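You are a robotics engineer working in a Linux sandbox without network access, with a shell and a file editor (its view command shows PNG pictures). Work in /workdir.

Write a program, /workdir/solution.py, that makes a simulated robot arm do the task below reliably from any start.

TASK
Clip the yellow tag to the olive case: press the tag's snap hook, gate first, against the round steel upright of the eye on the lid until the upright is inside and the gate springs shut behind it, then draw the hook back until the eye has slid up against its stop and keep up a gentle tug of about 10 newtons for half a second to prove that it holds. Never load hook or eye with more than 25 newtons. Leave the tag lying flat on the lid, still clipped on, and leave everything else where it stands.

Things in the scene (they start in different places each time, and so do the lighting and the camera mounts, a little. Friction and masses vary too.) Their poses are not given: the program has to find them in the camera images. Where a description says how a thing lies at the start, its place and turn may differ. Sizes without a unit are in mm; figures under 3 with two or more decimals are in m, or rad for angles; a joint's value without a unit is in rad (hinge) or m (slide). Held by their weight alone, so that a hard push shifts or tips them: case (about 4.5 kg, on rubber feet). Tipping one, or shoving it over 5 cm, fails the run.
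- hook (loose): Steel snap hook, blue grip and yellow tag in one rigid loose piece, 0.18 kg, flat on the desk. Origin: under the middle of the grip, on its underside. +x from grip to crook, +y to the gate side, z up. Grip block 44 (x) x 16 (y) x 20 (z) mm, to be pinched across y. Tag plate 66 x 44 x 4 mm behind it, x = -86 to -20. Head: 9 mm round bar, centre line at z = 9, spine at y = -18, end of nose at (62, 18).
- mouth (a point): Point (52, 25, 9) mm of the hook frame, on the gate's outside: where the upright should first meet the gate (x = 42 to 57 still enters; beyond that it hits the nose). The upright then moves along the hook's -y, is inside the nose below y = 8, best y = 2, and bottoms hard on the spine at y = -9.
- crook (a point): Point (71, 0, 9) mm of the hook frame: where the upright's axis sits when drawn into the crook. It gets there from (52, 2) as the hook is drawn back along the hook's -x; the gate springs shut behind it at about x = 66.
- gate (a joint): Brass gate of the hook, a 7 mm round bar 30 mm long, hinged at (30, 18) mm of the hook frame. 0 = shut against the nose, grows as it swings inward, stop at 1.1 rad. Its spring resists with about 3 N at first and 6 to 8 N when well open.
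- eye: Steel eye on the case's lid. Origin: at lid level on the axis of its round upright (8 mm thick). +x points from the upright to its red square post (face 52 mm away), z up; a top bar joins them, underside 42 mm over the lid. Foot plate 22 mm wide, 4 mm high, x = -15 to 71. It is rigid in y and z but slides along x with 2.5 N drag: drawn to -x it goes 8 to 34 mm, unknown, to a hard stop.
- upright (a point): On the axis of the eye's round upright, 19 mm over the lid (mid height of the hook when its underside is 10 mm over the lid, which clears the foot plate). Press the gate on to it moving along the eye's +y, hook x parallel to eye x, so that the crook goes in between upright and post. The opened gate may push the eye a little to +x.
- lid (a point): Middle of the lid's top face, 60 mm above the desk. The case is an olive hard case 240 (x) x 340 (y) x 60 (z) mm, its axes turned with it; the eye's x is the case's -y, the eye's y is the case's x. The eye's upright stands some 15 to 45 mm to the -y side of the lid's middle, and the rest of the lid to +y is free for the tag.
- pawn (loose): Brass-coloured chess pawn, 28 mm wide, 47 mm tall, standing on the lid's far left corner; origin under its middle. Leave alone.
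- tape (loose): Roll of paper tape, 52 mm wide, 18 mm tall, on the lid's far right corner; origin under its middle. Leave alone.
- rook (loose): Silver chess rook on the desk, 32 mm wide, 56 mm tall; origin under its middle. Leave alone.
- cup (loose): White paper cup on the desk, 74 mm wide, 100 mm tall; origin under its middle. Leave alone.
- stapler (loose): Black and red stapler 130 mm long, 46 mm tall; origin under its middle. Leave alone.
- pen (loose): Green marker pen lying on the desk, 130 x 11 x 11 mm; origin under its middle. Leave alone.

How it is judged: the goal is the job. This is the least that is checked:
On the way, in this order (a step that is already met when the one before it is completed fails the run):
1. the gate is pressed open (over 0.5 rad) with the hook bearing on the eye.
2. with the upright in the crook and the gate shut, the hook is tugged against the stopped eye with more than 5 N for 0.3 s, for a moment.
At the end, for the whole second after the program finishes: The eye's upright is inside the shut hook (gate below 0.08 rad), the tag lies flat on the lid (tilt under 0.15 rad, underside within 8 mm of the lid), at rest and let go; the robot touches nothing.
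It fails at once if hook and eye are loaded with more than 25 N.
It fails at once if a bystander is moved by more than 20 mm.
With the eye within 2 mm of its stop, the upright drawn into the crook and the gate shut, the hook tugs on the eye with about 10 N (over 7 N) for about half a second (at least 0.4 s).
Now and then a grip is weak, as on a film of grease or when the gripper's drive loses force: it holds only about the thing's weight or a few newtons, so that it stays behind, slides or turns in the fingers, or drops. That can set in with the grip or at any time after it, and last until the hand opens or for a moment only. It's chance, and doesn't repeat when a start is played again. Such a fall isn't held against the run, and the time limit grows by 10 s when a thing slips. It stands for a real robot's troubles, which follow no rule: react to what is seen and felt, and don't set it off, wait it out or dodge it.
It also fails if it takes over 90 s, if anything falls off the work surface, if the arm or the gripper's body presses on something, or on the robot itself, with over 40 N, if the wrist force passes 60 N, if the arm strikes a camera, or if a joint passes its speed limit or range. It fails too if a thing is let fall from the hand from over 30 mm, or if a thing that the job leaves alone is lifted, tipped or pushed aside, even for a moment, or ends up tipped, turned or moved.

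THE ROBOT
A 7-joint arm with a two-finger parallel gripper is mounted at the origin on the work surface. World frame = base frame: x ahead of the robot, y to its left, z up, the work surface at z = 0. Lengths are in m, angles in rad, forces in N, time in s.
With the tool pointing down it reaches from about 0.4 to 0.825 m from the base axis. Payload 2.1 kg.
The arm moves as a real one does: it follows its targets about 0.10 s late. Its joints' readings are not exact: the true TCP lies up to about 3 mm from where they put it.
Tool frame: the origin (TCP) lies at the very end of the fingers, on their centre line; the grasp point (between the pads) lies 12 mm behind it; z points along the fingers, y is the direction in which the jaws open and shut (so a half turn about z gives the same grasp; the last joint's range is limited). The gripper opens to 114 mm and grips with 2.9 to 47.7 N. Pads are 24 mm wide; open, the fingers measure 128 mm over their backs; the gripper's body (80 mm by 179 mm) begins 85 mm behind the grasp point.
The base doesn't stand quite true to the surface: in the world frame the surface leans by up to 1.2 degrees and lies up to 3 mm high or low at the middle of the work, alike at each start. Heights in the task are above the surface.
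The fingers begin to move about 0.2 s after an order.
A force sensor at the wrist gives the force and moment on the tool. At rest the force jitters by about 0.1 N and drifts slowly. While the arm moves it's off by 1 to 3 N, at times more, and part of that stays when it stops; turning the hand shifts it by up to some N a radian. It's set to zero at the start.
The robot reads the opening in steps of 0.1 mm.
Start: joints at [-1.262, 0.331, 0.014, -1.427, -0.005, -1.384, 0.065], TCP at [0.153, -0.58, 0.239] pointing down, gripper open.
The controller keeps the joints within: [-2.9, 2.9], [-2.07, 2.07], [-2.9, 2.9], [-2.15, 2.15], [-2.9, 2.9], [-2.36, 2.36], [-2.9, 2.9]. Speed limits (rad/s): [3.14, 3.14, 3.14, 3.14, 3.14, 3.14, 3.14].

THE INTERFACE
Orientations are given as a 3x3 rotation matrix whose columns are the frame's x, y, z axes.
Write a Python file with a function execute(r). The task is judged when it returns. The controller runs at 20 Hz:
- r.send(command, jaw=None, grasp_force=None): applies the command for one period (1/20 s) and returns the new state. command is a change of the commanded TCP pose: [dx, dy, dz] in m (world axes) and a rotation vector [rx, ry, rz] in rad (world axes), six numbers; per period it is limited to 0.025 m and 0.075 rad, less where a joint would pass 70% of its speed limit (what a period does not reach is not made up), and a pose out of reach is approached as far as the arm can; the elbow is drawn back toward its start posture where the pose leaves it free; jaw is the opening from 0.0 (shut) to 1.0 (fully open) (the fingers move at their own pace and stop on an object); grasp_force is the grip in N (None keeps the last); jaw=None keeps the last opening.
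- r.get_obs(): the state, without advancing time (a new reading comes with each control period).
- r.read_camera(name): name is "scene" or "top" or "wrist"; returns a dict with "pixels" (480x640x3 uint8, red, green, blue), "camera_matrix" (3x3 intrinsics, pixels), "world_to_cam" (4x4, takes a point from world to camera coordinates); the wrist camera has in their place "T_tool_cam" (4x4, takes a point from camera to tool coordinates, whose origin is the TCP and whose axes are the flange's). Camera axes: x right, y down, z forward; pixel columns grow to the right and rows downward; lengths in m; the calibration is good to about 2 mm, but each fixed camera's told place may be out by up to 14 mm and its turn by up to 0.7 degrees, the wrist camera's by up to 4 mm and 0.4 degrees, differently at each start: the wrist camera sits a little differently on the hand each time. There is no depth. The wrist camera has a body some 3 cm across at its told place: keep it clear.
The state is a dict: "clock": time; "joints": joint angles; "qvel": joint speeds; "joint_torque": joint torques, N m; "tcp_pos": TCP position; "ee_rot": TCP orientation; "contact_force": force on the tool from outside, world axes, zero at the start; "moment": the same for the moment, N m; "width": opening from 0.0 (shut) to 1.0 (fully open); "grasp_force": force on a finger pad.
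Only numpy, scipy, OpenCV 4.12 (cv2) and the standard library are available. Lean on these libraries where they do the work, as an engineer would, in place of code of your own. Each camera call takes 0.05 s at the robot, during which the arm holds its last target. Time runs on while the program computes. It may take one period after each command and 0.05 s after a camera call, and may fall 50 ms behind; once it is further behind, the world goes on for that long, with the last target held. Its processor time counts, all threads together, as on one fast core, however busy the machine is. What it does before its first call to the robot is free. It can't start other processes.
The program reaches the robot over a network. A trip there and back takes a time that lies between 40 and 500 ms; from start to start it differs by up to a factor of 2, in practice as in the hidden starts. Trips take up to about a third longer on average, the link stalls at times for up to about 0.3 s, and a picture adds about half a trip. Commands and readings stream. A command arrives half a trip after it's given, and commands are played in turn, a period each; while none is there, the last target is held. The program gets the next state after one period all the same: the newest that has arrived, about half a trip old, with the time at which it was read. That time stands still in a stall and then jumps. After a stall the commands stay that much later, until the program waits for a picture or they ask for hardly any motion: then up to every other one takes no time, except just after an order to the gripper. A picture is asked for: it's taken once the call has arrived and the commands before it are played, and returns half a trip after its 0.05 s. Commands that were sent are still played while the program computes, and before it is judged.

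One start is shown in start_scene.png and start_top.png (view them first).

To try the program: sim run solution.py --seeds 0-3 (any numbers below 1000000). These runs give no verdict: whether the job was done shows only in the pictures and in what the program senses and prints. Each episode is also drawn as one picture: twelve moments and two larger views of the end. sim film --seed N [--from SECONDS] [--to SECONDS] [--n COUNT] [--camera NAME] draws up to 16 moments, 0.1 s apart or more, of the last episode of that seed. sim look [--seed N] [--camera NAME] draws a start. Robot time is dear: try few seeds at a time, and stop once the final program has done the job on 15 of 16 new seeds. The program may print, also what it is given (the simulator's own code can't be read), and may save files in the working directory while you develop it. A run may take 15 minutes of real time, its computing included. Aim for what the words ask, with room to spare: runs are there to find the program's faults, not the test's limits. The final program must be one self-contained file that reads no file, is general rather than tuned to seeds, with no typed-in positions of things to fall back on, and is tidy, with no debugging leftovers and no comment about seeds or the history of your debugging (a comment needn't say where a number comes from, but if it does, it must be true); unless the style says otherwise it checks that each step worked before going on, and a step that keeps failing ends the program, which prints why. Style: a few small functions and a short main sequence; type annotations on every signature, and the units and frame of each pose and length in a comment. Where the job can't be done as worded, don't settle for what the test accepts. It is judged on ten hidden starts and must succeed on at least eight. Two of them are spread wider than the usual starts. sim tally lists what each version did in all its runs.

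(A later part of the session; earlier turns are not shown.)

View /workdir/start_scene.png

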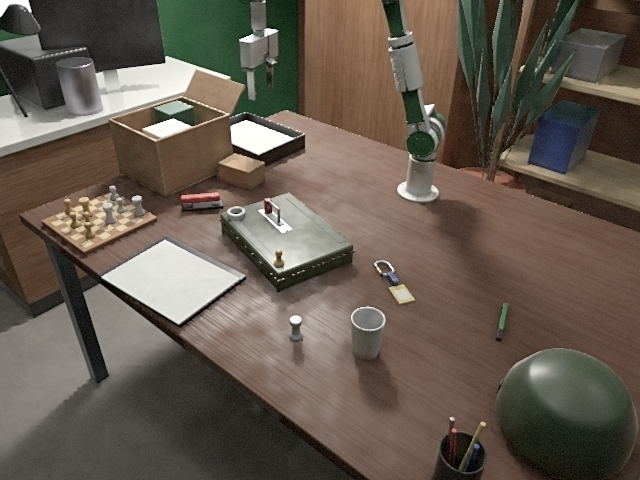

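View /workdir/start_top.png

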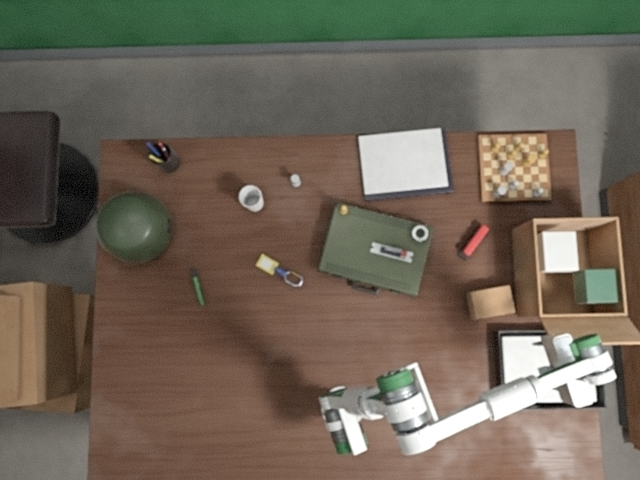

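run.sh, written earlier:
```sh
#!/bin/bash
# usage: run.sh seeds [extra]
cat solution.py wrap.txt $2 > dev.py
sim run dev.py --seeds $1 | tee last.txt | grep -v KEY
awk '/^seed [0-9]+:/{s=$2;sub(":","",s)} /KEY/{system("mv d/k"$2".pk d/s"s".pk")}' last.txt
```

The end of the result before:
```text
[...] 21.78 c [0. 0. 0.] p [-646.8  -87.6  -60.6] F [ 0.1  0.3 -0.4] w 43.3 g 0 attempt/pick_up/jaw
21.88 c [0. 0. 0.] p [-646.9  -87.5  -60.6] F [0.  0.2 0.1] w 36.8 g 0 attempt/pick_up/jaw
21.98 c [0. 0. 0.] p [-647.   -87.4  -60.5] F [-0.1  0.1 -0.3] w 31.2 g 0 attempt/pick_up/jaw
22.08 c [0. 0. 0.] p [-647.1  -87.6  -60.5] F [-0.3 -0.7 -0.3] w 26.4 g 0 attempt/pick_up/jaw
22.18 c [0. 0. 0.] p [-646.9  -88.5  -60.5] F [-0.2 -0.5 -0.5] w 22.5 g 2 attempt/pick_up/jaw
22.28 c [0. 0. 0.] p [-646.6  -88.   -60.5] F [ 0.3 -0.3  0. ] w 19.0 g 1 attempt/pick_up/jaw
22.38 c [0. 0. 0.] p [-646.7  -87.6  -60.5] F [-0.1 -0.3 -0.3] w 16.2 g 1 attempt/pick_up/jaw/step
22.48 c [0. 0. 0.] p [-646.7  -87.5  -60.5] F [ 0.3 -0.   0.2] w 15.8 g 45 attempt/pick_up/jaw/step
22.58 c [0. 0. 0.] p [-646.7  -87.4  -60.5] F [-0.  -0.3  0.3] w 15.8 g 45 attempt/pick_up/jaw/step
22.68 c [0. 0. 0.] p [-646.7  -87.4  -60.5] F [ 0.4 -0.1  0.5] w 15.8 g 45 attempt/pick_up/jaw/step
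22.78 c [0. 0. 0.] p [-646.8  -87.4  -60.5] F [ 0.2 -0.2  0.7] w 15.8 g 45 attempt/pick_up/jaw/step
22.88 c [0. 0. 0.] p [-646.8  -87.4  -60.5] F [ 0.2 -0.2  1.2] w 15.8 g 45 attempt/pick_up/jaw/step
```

```bash
cd /workdir; cat > i6.txt <<'E'
# test fault: abort in the middle of the press, with the gate's spring loaded
def _inject(s,w,jaw,gf):
    if 'clip/bring' in w:
        s.n=getattr(s,'n',0)+1
        if s.n==42: raise Mishap('test abort')
    return jaw,gf
E
./run.sh 13 i6.txt; python3 an.py "summ(13);fits(13);trace(13,['give_way'],4)" | cut -c1-130
```

```text
seed 13: ran (70.18 s, 2.73 s of it while the program computed)
  peaks (forces smoothed over 0.04 s; joint_speed as a share of its limit): {'wrist_N': 10.29, 'joint_speed': 0.33}
  printed:
    Putting the hook down to grasp it anew: test abort.
    The eye is at its stop and holds a tug of 9.4 N.
    Done: the tag is clipped on, tested and lying flat on the lid.
seed 13 drawn, picture: /workdir/pics/film_35_13.png
1 run
s13 T68 eye [ 555. -232.   61.  -86.] hook [432. 194.   1. -72.] q7 1.90 q4 -2.02 press 7.9 tug 9.6 >7 1.05 >9 0.50 land 6.2 pick 
 5   8.2 find_eye                     [ 554.9 -232.5   60.6    0.     0.   -86. ] d [ 0.   0.6  0.6  0.   0.  -1. ] [0.88, 0.95]
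 9  13.1 find_hook                    [432.4 193.7   1.5   0.   -1.3 -72.1] d [ 0.5 -0.2  1.5  0.  -1.3 -2.1] [0.91, 1.0, 1.0]
 9  13.1 find_hook                    [432.3 193.7   0.5   0.    0.  -72.1] d [-0. -0. -1.  0.  0.  0.] [0.91, 1.0, 1.0]
10  20.4 attempt/pick_up              [431.1 193.9  -1.1  -0.   -0.  -71.5] d [-0.5 -1.4  0.   0.   0.   0.5] [0.16, 0.94, 1.0]
12  21.5 attempt/pick_up/check_grasp/track [431.  193.8   8.3   0.   -0.  -71.5] d [ 0.  0.  0. -0.  0. -0.] [0.18, 0.93, 1.0]
12  21.5 attempt/pick_up/check_grasp  [430.9 194.    8.4   0.    1.3 -71.5] d [-0.2 -0.   0.  -0.   1.3 -0. ] [0.93, 1.0]
13  27.2 attempt/carry/check_grasp/track [ 506.5 -185.7  128.6    0.    -0.   -85.5] d [ 0.  -0.  -0.   0.   0.   0.4] [0.15, 1.0,
13  27.2 attempt/carry/check_grasp    [ 506.5 -185.6  128.6    0.     0.7  -86. ] d [-0.  -0.  -0.   0.   0.7  0. ] [1.0, 1.0]
14  29.4 attempt/clip/check_grasp/track [ 506.3 -185.6   70.    -0.1    0.   -85.6] d [ 0.  -0.   0.   0.   0.   0.3] [0.16, 0.99,
14  29.4 attempt/clip/check_grasp     [ 506.3 -185.4   70.    -0.1    1.5  -86. ] d [-0.2  0.   0.   0.   1.4 -0. ] [0.99, 1.0]
14  29.4 attempt/clip/track           [ 555.3 -232.2   60.6    0.     0.   -86. ] d [-0.2  0.   0.   0.   0.  -0. ] [0.78, 0.71]
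19  41.2 find_hook                    [ 523.7 -180.3   62.5    1.4   -0.8  -86.8] d [ 0.1 -1.1  2.5  1.4 -0.8 -1.8] [0.92, 1.0, 1.
19  41.2 find_hook                    [ 523.5 -180.3   61.9    0.     0.   -86.9] d [ 0.  -0.2 -0.6  0.   0.  -0.1] [0.91, 1.0, 1.
19  41.2 track                        [ 554.5 -232.4   60.6    0.     0.   -86. ] d [-0.1  0.   0.   0.   0.  -0. ] [0.77, 0.84]
20  48.3 attempt/pick_up              [ 521.5 -179.7   61.5    0.     0.   -85.9] d [-0.8 -1.4 -0.   0.   0.   0.7] [0.16, 0.99, 1
21  49.1 attempt/pick_up/check_grasp/track [ 521.  -180.3   71.3   -0.     0.   -86.2] d [0.1 0.  0.  0.  0.  0. ] [0.16, 1.0, 1.0
21  49.1 attempt/pick_up/check_grasp  [ 521.  -180.2   71.3   -0.     0.9  -86.2] d [-0.   0.   0.   0.   0.9 -0. ] [1.0, 1.0]
22  50.4 attempt/clip/check_grasp/track [ 506.1 -186.6   70.7    0.2   -0.1  -86. ] d [-0.1  0.   0.  -0.   0.   0.1] [0.16, 0.99,
22  50.4 attempt/clip/check_grasp     [ 506.  -186.4   70.7    0.2    1.9  -86.1] d [-0.3  0.   0.  -0.   2.  -0. ] [1.0, 1.0]
22  50.4 attempt/clip/track           [ 555.6 -232.3   60.6    0.     0.   -86. ] d [ 0. -0.  0.  0.  0. -0.] [0.82, 0.65]
25  55.3 attempt/clip/check_grasp/track [ 550.6 -182.3   70.4    0.    -0.   -85.9] d [-0.  0.  0.  0.  0. -0.] [0.16, 0.99, 0.98]
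25  55.3 attempt/clip/check_grasp     [ 550.5 -182.1   70.4    0.     1.5  -85.9] d [-0.3  0.   0.   0.   1.5 -0. ] [0.99, 1.0]
25  55.3 attempt/clip/track           [ 555.8 -241.5   60.6    0.     0.   -86. ] d [-0.9  0.1  0.   0.   0.  -0. ] [0.78, 0.34]
26  60.4 attempt/tug/check_grasp/track [ 546.6 -129.7   71.2    0.2   -0.3  -85.5] d [ 0.  0.  0. -0.  0. -0.] [0.16, 1.0, 1.0]
26  60.4 attempt/tug/check_grasp      [ 546.6 -129.4   71.2    0.2    1.8  -85.4] d [-0.3  0.   0.  -0.   2.1 -0. ] [1.0, 1.0]
26  60.4 attempt/tug/track            [ 552.9 -201.7   60.6    0.     0.   -86. ] d [ 0.1 -0.2  0.   0.   0.  -0. ] [0.86, 0.49]
29  68.5 find_hook                    [ 547.1 -136.5   62.6    0.6   -0.8  -86.2] d [ 0.6 -1.2  2.6  0.6 -0.8 -1.2] [0.92, 1.0, 1.
29  68.5 find_hook                    [ 547.1 -136.5   61.9    0.     0.   -86.2] d [-0.  -0.  -0.7  0.   0.   0.1] [0.91, 1.0, 1.
29  68.5 track                        [ 553.  -202.1   60.6    0.     0.   -86. ] d [ 1.5  0.   0.   0.   0.  -0. ] [0.8, 0.59]
32.12 c [-0.7 -2.8  0.2] p [-50.3 -13.6  12.8] F [-1.6 -6.2 -2.4] w 15.8 g 45 put_down/give_way/step
32.33 c [-1.5 -5.1  0.2] p [-52.2 -12.2  12.6] F [-2.  -5.1 -2.1] w 15.8 g 45 put_down/give_way/step
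32.52 c [-2.3 -7.4  0.1] p [-52.7 -13.8  12.6] F [-2.  -4.9 -1.9] w 15.8 g 45 put_down/give_way/step
32.73 c [-3.  -9.4  0.1] p [-53.2 -15.7  12.6] F [-1.5 -4.7 -2.7] w 15.8 g 45 put_down/give_way/step
32.92 c [ -3.6 -11.3  -0.2] p [-53.4 -17.5  12.9] F [-1.5 -3.7 -2.9] w 15.8 g 45 put_down/give_way/step
33.12 c [ -4.1 -13.   -0.5] p [-53.5 -19.2  13.9] F [-1.2 -3.9 -2.9] w 15.8 g 45 put_down/give_way/step
33.33 c [ -4.4 -14.6  -0.8] p [-53.5 -20.9  14.2] F [-0.6 -3.5 -2.9] w 15.8 g 45 put_down/give_way/step
33.52 c [ -4.4 -16.   -1.1] p [-53.5 -22.4  14.1] F [ 0.1 -2.8 -2.6] w 15.8 g 45 put_down/give_way/step
33.73 c [ -4.3 -17.2  -1.3] p [-53.4 -23.5  14. ] F [ 0.6 -2.3 -2.2] w 15.8 g 45 put_down/give_way/step
```

```bash
cd /workdir; md5sum solution.py; sim run solution.py --seeds 3000-3007 | tee f1.txt | grep -v "printed:\|drawn" | sed 's/(forces.*limit)//'
```

```text
731dc52b5322959373234864e9d4bbb6  solution.py
seed 3000: ran (47.91 s, 2.27 s of it while the program computed)
  peaks : {'wrist_N': 10.21, 'joint_speed': 0.42}
    The eye is at its stop and holds a tug of 9.4 N.
    Done: the tag is clipped on, tested and lying flat on the lid.
seed 3001: ran (50.07 s, 2.15 s of it while the program computed)
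  peaks : {'wrist_N': 10.38, 'joint_speed': 0.41}
    The eye is at its stop and holds a tug of 10.0 N.
    Done: the tag is clipped on, tested and lying flat on the lid.
seed 3002: ran (48.48 s, 2.22 s of it while the program computed)
  peaks : {'wrist_N': 10.33, 'joint_speed': 0.4}
    The eye is at its stop and holds a tug of 9.8 N.
    Done: the tag is clipped on, tested and lying flat on the lid.
seed 3003: ran (46.55 s, 2.15 s of it while the program computed)
  peaks : {'wrist_N': 10.71, 'joint_speed': 0.36}
    The eye is at its stop and holds a tug of 9.7 N.
    Done: the tag is clipped on, tested and lying flat on the lid.
seed 3004: ran (45.46 s, 2.12 s of it while the program computed)
  peaks : {'wrist_N': 11.4, 'joint_speed': 0.44}
    The eye is at its stop and holds a tug of 10.9 N.
    Done: the tag is clipped on, tested and lying flat on the lid.
seed 3005: ran (49.98 s, 2.12 s of it while the program computed)
  peaks : {'wrist_N': 10.61, 'joint_speed': 0.36}
    The eye is at its stop and holds a tug of 10.2 N.
    Done: the tag is clipped on, tested and lying flat on the lid.
seed 3006: ran (48.35 s, 2.14 s of it while the program computed)
  peaks : {'wrist_N': 10.47, 'joint_speed': 0.39}
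    The eye is at its stop and holds a tug of 9.7 N.
    Done: the tag is clipped on, tested and lying flat on the lid.
seed 3007: ran (65.75 s, 2.42 s of it while the program computed)
  peaks : {'wrist_N': 10.21, 'joint_speed': 0.34}
    Putting the hook down to grasp it anew: the hook slipped in the fingers.
    The eye is at its stop and holds a tug of 9.8 N.
    Done: the tag is clipped on, tested and lying flat on the lid.
8 run
```

```bash
cd /workdir; sim run solution.py --seeds 3008-3015 | tee f2.txt | grep -v "printed:\|drawn" | sed 's/(forces.*limit)//'
python3 - <<'E'
import cv2,numpy as np,re,subprocess
fs=re.findall(r'seed (\d+) drawn, picture: (\S+)',open('f1.txt').read()+open('f2.txt').read());W=[];T=[]
for s,f in fs:
    I=cv2.imread(f);w=I[675:1060,140:380].copy();cv2.putText(w,s,(3,378),0,.7,(0,255,255),2);W.append(w)
    p=subprocess.run(['sim','look','--seed',s,'--camera','top'],capture_output=True,text=True).stdout.split()[-1]
    a=cv2.cvtColor(cv2.resize(cv2.imread(p),(600,450),interpolation=cv2.INTER_AREA),6);b=cv2.cvtColor(I[675:,600:],6)
    T.append(np.dstack([b,b,a])[110:330,70:550])
cv2.imwrite('m.png',np.vstack([np.hstack(W[:8]),np.hstack(W[8:])]))
cv2.imwrite('m2.png',np.vstack([np.hstack(T[i:i+4]) for i in range(0,16,4)]))
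E
```

View /workdir/m.png

View /workdir/m2.png

```text
seed 3008: ran (49.09 s, 2.19 s of it while the program computed)
  peaks : {'wrist_N': 11.21, 'joint_speed': 0.4}
    The eye is at its stop and holds a tug of 10.3 N.
    Done: the tag is clipped on, tested and lying flat on the lid.
seed 3009: ran (65.94 s, 2.57 s of it while the program computed)
  peaks : {'wrist_N': 10.43, 'joint_speed': 0.44}
    Putting the hook down to grasp it anew: the hook slipped in the fingers.
    The eye is at its stop and holds a tug of 9.6 N.
    Done: the tag is clipped on, tested and lying flat on the lid.
seed 3010: ran (47.69 s, 2.28 s of it while the program computed)
  peaks : {'wrist_N': 10.84, 'joint_speed': 0.44}
    The eye is at its stop and holds a tug of 9.8 N.
    Done: the tag is clipped on, tested and lying flat on the lid.
seed 3011: ran (50.17 s, 2.17 s of it while the program computed)
  peaks : {'wrist_N': 10.85, 'joint_speed': 0.43}
    The eye is at its stop and holds a tug of 9.8 N.
    Done: the tag is clipped on, tested and lying flat on the lid.
seed 3012: ran (50.73 s, 2.1 s of it while the program computed)
  peaks : {'wrist_N': 10.46, 'joint_speed': 0.37}
    The eye is at its stop and holds a tug of 9.7 N.
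    Done: the tag is clipped on, tested and lying flat on the lid.
seed 3013: ran (60.36 s, 2.47 s of it while the program computed)
  peaks : {'wrist_N': 10.45, 'joint_speed': 0.41}
    Putting the hook down to grasp it anew: the hook slipped in the fingers.
    The eye is at its stop and holds a tug of 9.7 N.
    Done: the tag is clipped on, tested and lying flat on the lid.
seed 3014: ran (51.08 s, 2.16 s of it while the program computed)
  peaks : {'wrist_N': 10.24, 'joint_speed': 0.4}
    The eye is at its stop and holds a tug of 9.9 N.
    Done: the tag is clipped on, tested and lying flat on the lid.
seed 3015: ran (49.27 s, 2.17 s of it while the program computed)
  peaks : {'wrist_N': 10.73, 'joint_speed': 0.39}
    The eye is at its stop and holds a tug of 9.9 N.
    Done: the tag is clipped on, tested and lying flat on the lid.
8 run
```

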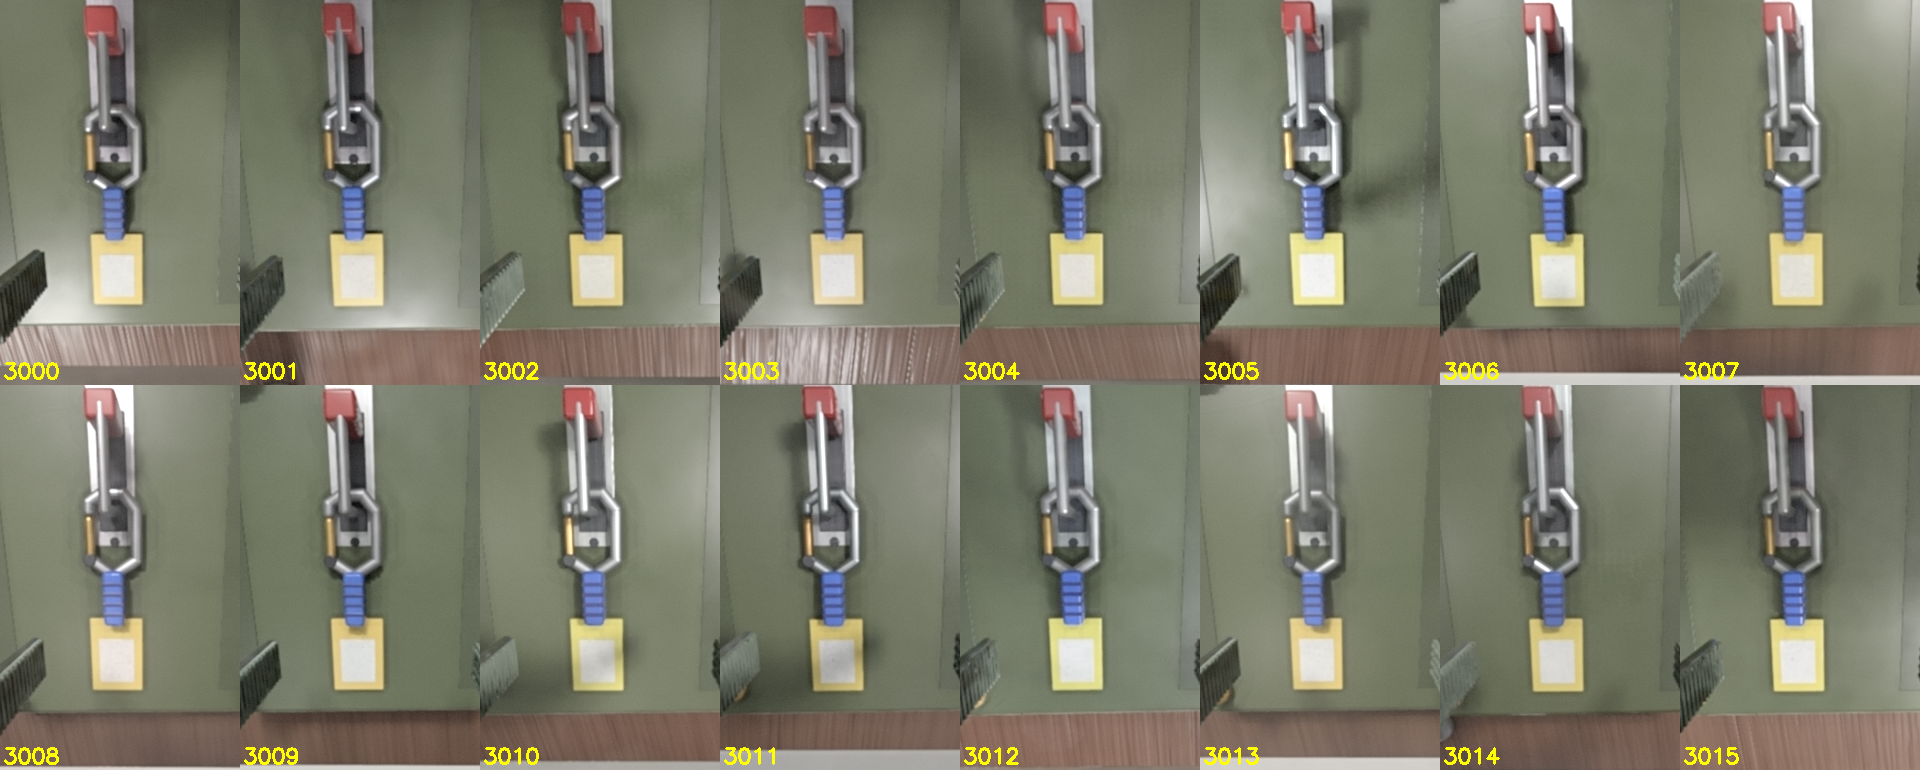

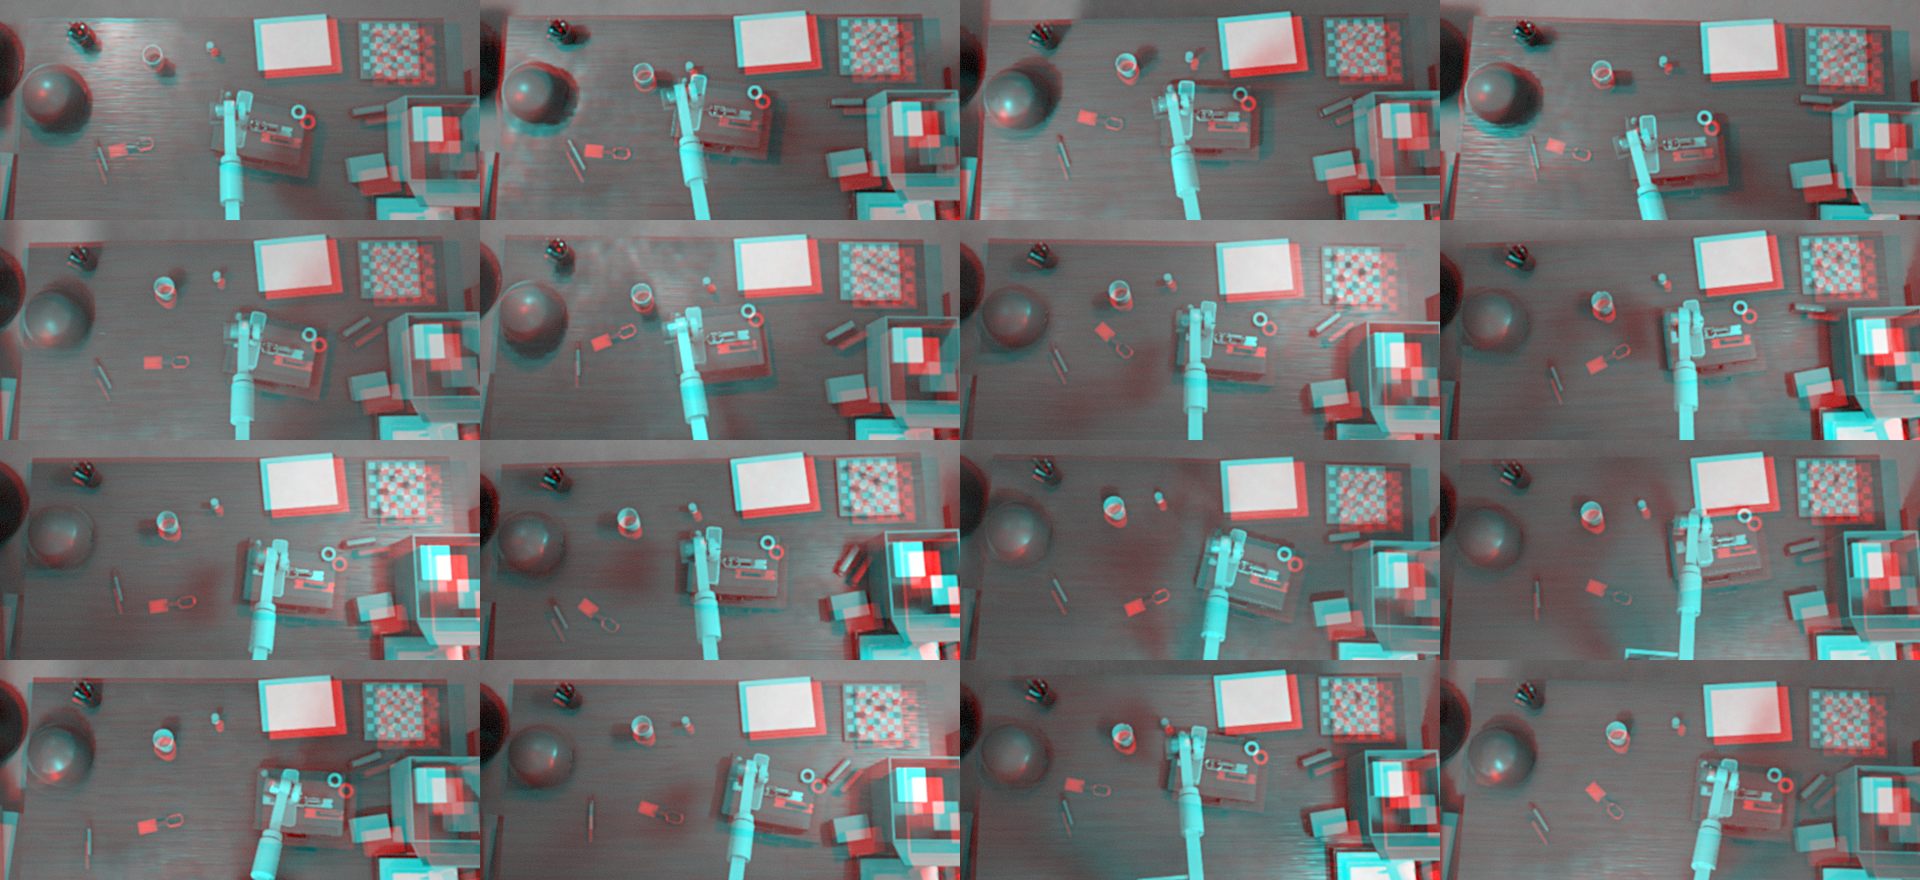

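```bash
cd /workdir; python3 - <<'E'
import cv2,numpy as np,re,subprocess
fs=re.findall(r'seed (\d+) drawn, picture: (\S+)',open('f1.txt').read()+open('f2.txt').read());T=[]
run=lambda *a:cv2.imread(subprocess.run(['sim',*a],capture_output=True,text=True).stdout.split()[-1])
sift=cv2.SIFT_create()
for s,f in fs:
    I=cv2.imread(f);a=cv2.cvtColor(run('look','--seed',s,'--camera','top'),6);b=cv2.cvtColor(I[I.shape[0]*3//5:,I.shape[1]//2:],6)
    (ka,da),(kb,db)=sift.detectAndCompute(a,None),sift.detectAndCompute(b,None);m=cv2.BFMatcher(crossCheck=True).match(db,da)
    H=cv2.findHomography(np.float32([kb[x.queryIdx].pt for x in m]),np.float32([ka[x.trainIdx].pt for x in m]),cv2.RANSAC,1.)[0];b=cv2.warpPerspective(b,H,(640,480))
    T.append(np.dstack([b,b,a])[125:345,90:570])
cv2.imwrite('m2.png',np.vstack([np.hstack(T[i:i+4]) for i in range(0,16,4)]))
P=[run('film','--seed',s,'--from',a,'--to',b,'--n','16','--camera','wrist') for s,a,b in (('3003','28','34'),('3007','20','42'),('3009','20','42'),('3013','19','41'))]
cv2.imwrite('m.png',cv2.resize(np.vstack([np.hstack(P[:2]),np.hstack(P[2:])]),None,fx=.83,fy=.83,interpolation=cv2.INTER_AREA))
E
sim tally | tail -30; md5sum solution.py; wc -l solution.py; grep -n -i "seed\|open(\|pickle" solution.py
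```

View /workdir/m2.png

View /workdir/m.png

```text
versions 1-10: 16 runs
version 11, dev.py: 1 runs, on seeds 12; peak wrist force 10 N, highest fall 3 mm, largest shift of a thing to be left alone 0 mm
version 12, dev.py: 1 runs, on seeds 6; peak wrist force 10 N, highest fall 47 mm, largest shift of a thing to be left alone 0 mm
version 13, dev.py: 1 runs, on seeds 11; peak wrist force 11 N, highest fall 0 mm, largest shift of a thing to be left alone 0 mm
version 14, dev.py: 1 runs, on seeds 6; peak wrist force 11 N, highest fall 40 mm, largest shift of a thing to be left alone 0 mm
version 15, dev.py: 1 runs, on seeds 101; peak wrist force 11 N, highest fall 0 mm, largest shift of a thing to be left alone 0 mm
version 16, dev.py: 1 runs, on seeds 6; peak wrist force 10 N, highest fall 49 mm, largest shift of a thing to be left alone 0 mm
version 17, dev.py: 1 runs, on seeds 6; peak wrist force 10 N, highest fall 49 mm, largest shift of a thing to be left alone 0 mm
version 18, solution.py: 8 runs, on seeds 2000-2007; peak wrist force 12 N, highest fall 0 mm, largest shift of a thing to be left alone 0 mm
version 19, dev.py: 1 runs, on seeds 2005; peak wrist force 11 N, highest fall 8 mm, largest shift of a thing to be left alone 0 mm
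version 20, dev.py: 2 runs, on seeds 2005,2007; peak wrist force 11 N, highest fall 0 mm, largest shift of a thing to be left alone 0 mm
version 21, dev.py: 1 runs, on seeds 13; peak wrist force 10 N, highest fall 0 mm, largest shift of a thing to be left alone 0 mm
version 22, solution.py as it stands: 16 runs, on seeds 3000-3015; peak wrist force 11 N, highest fall 0 mm, largest shift of a thing to be left alone 0 mm
731dc52b5322959373234864e9d4bbb6  solution.py
546 solution.py
```

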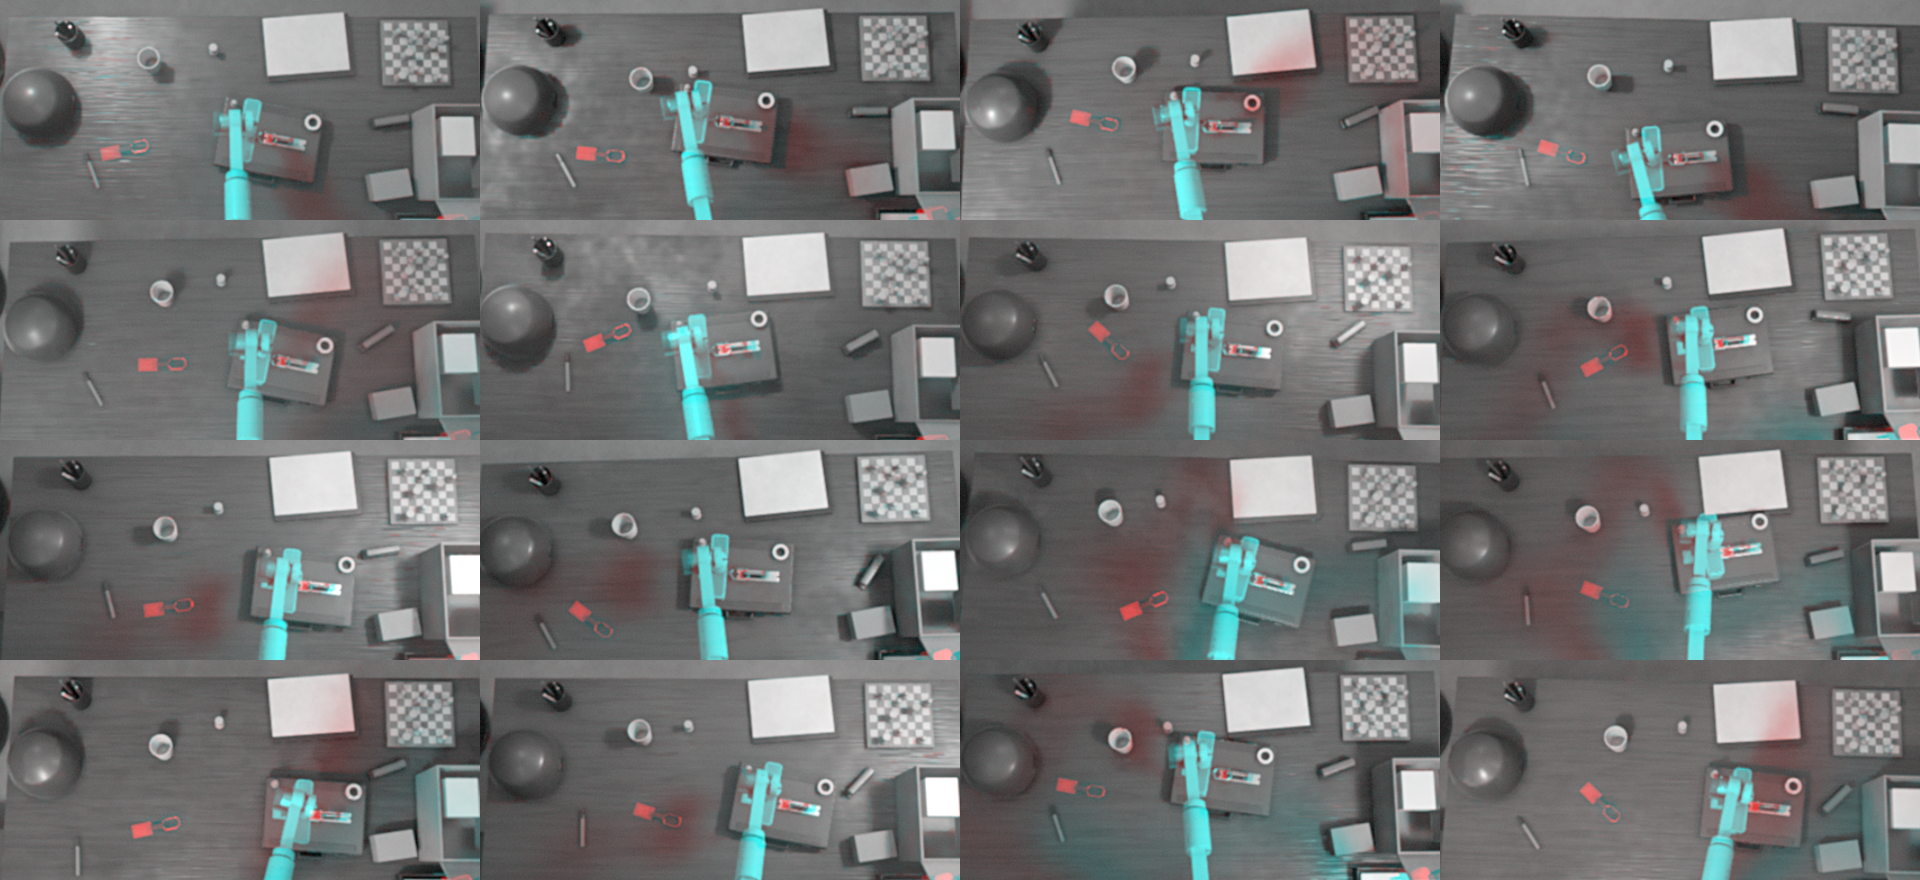

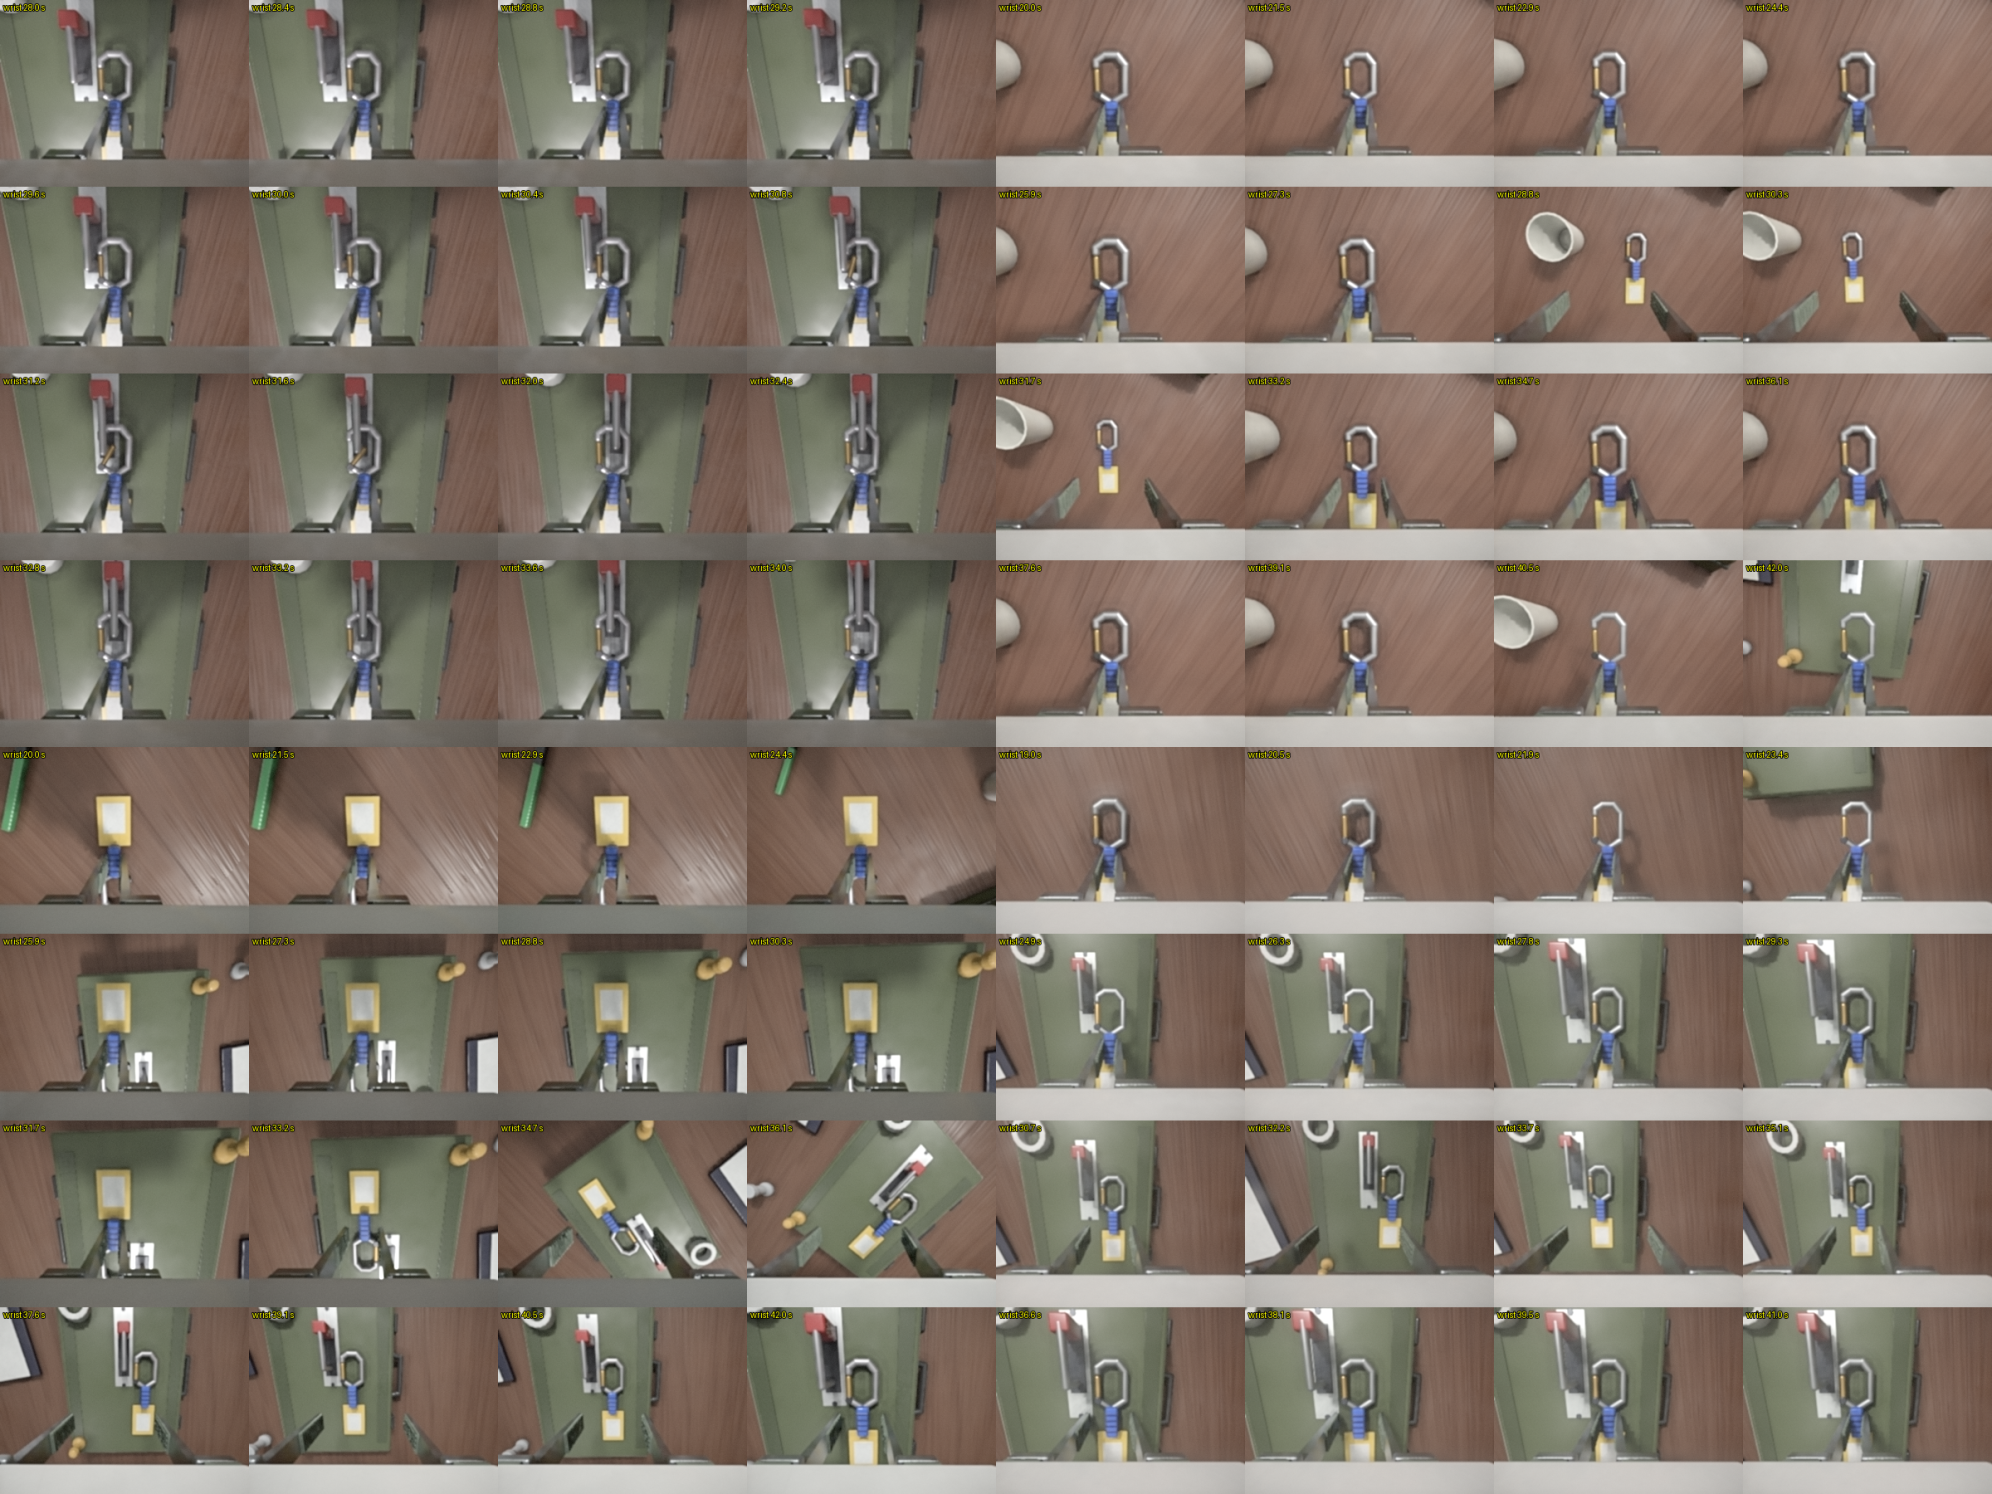

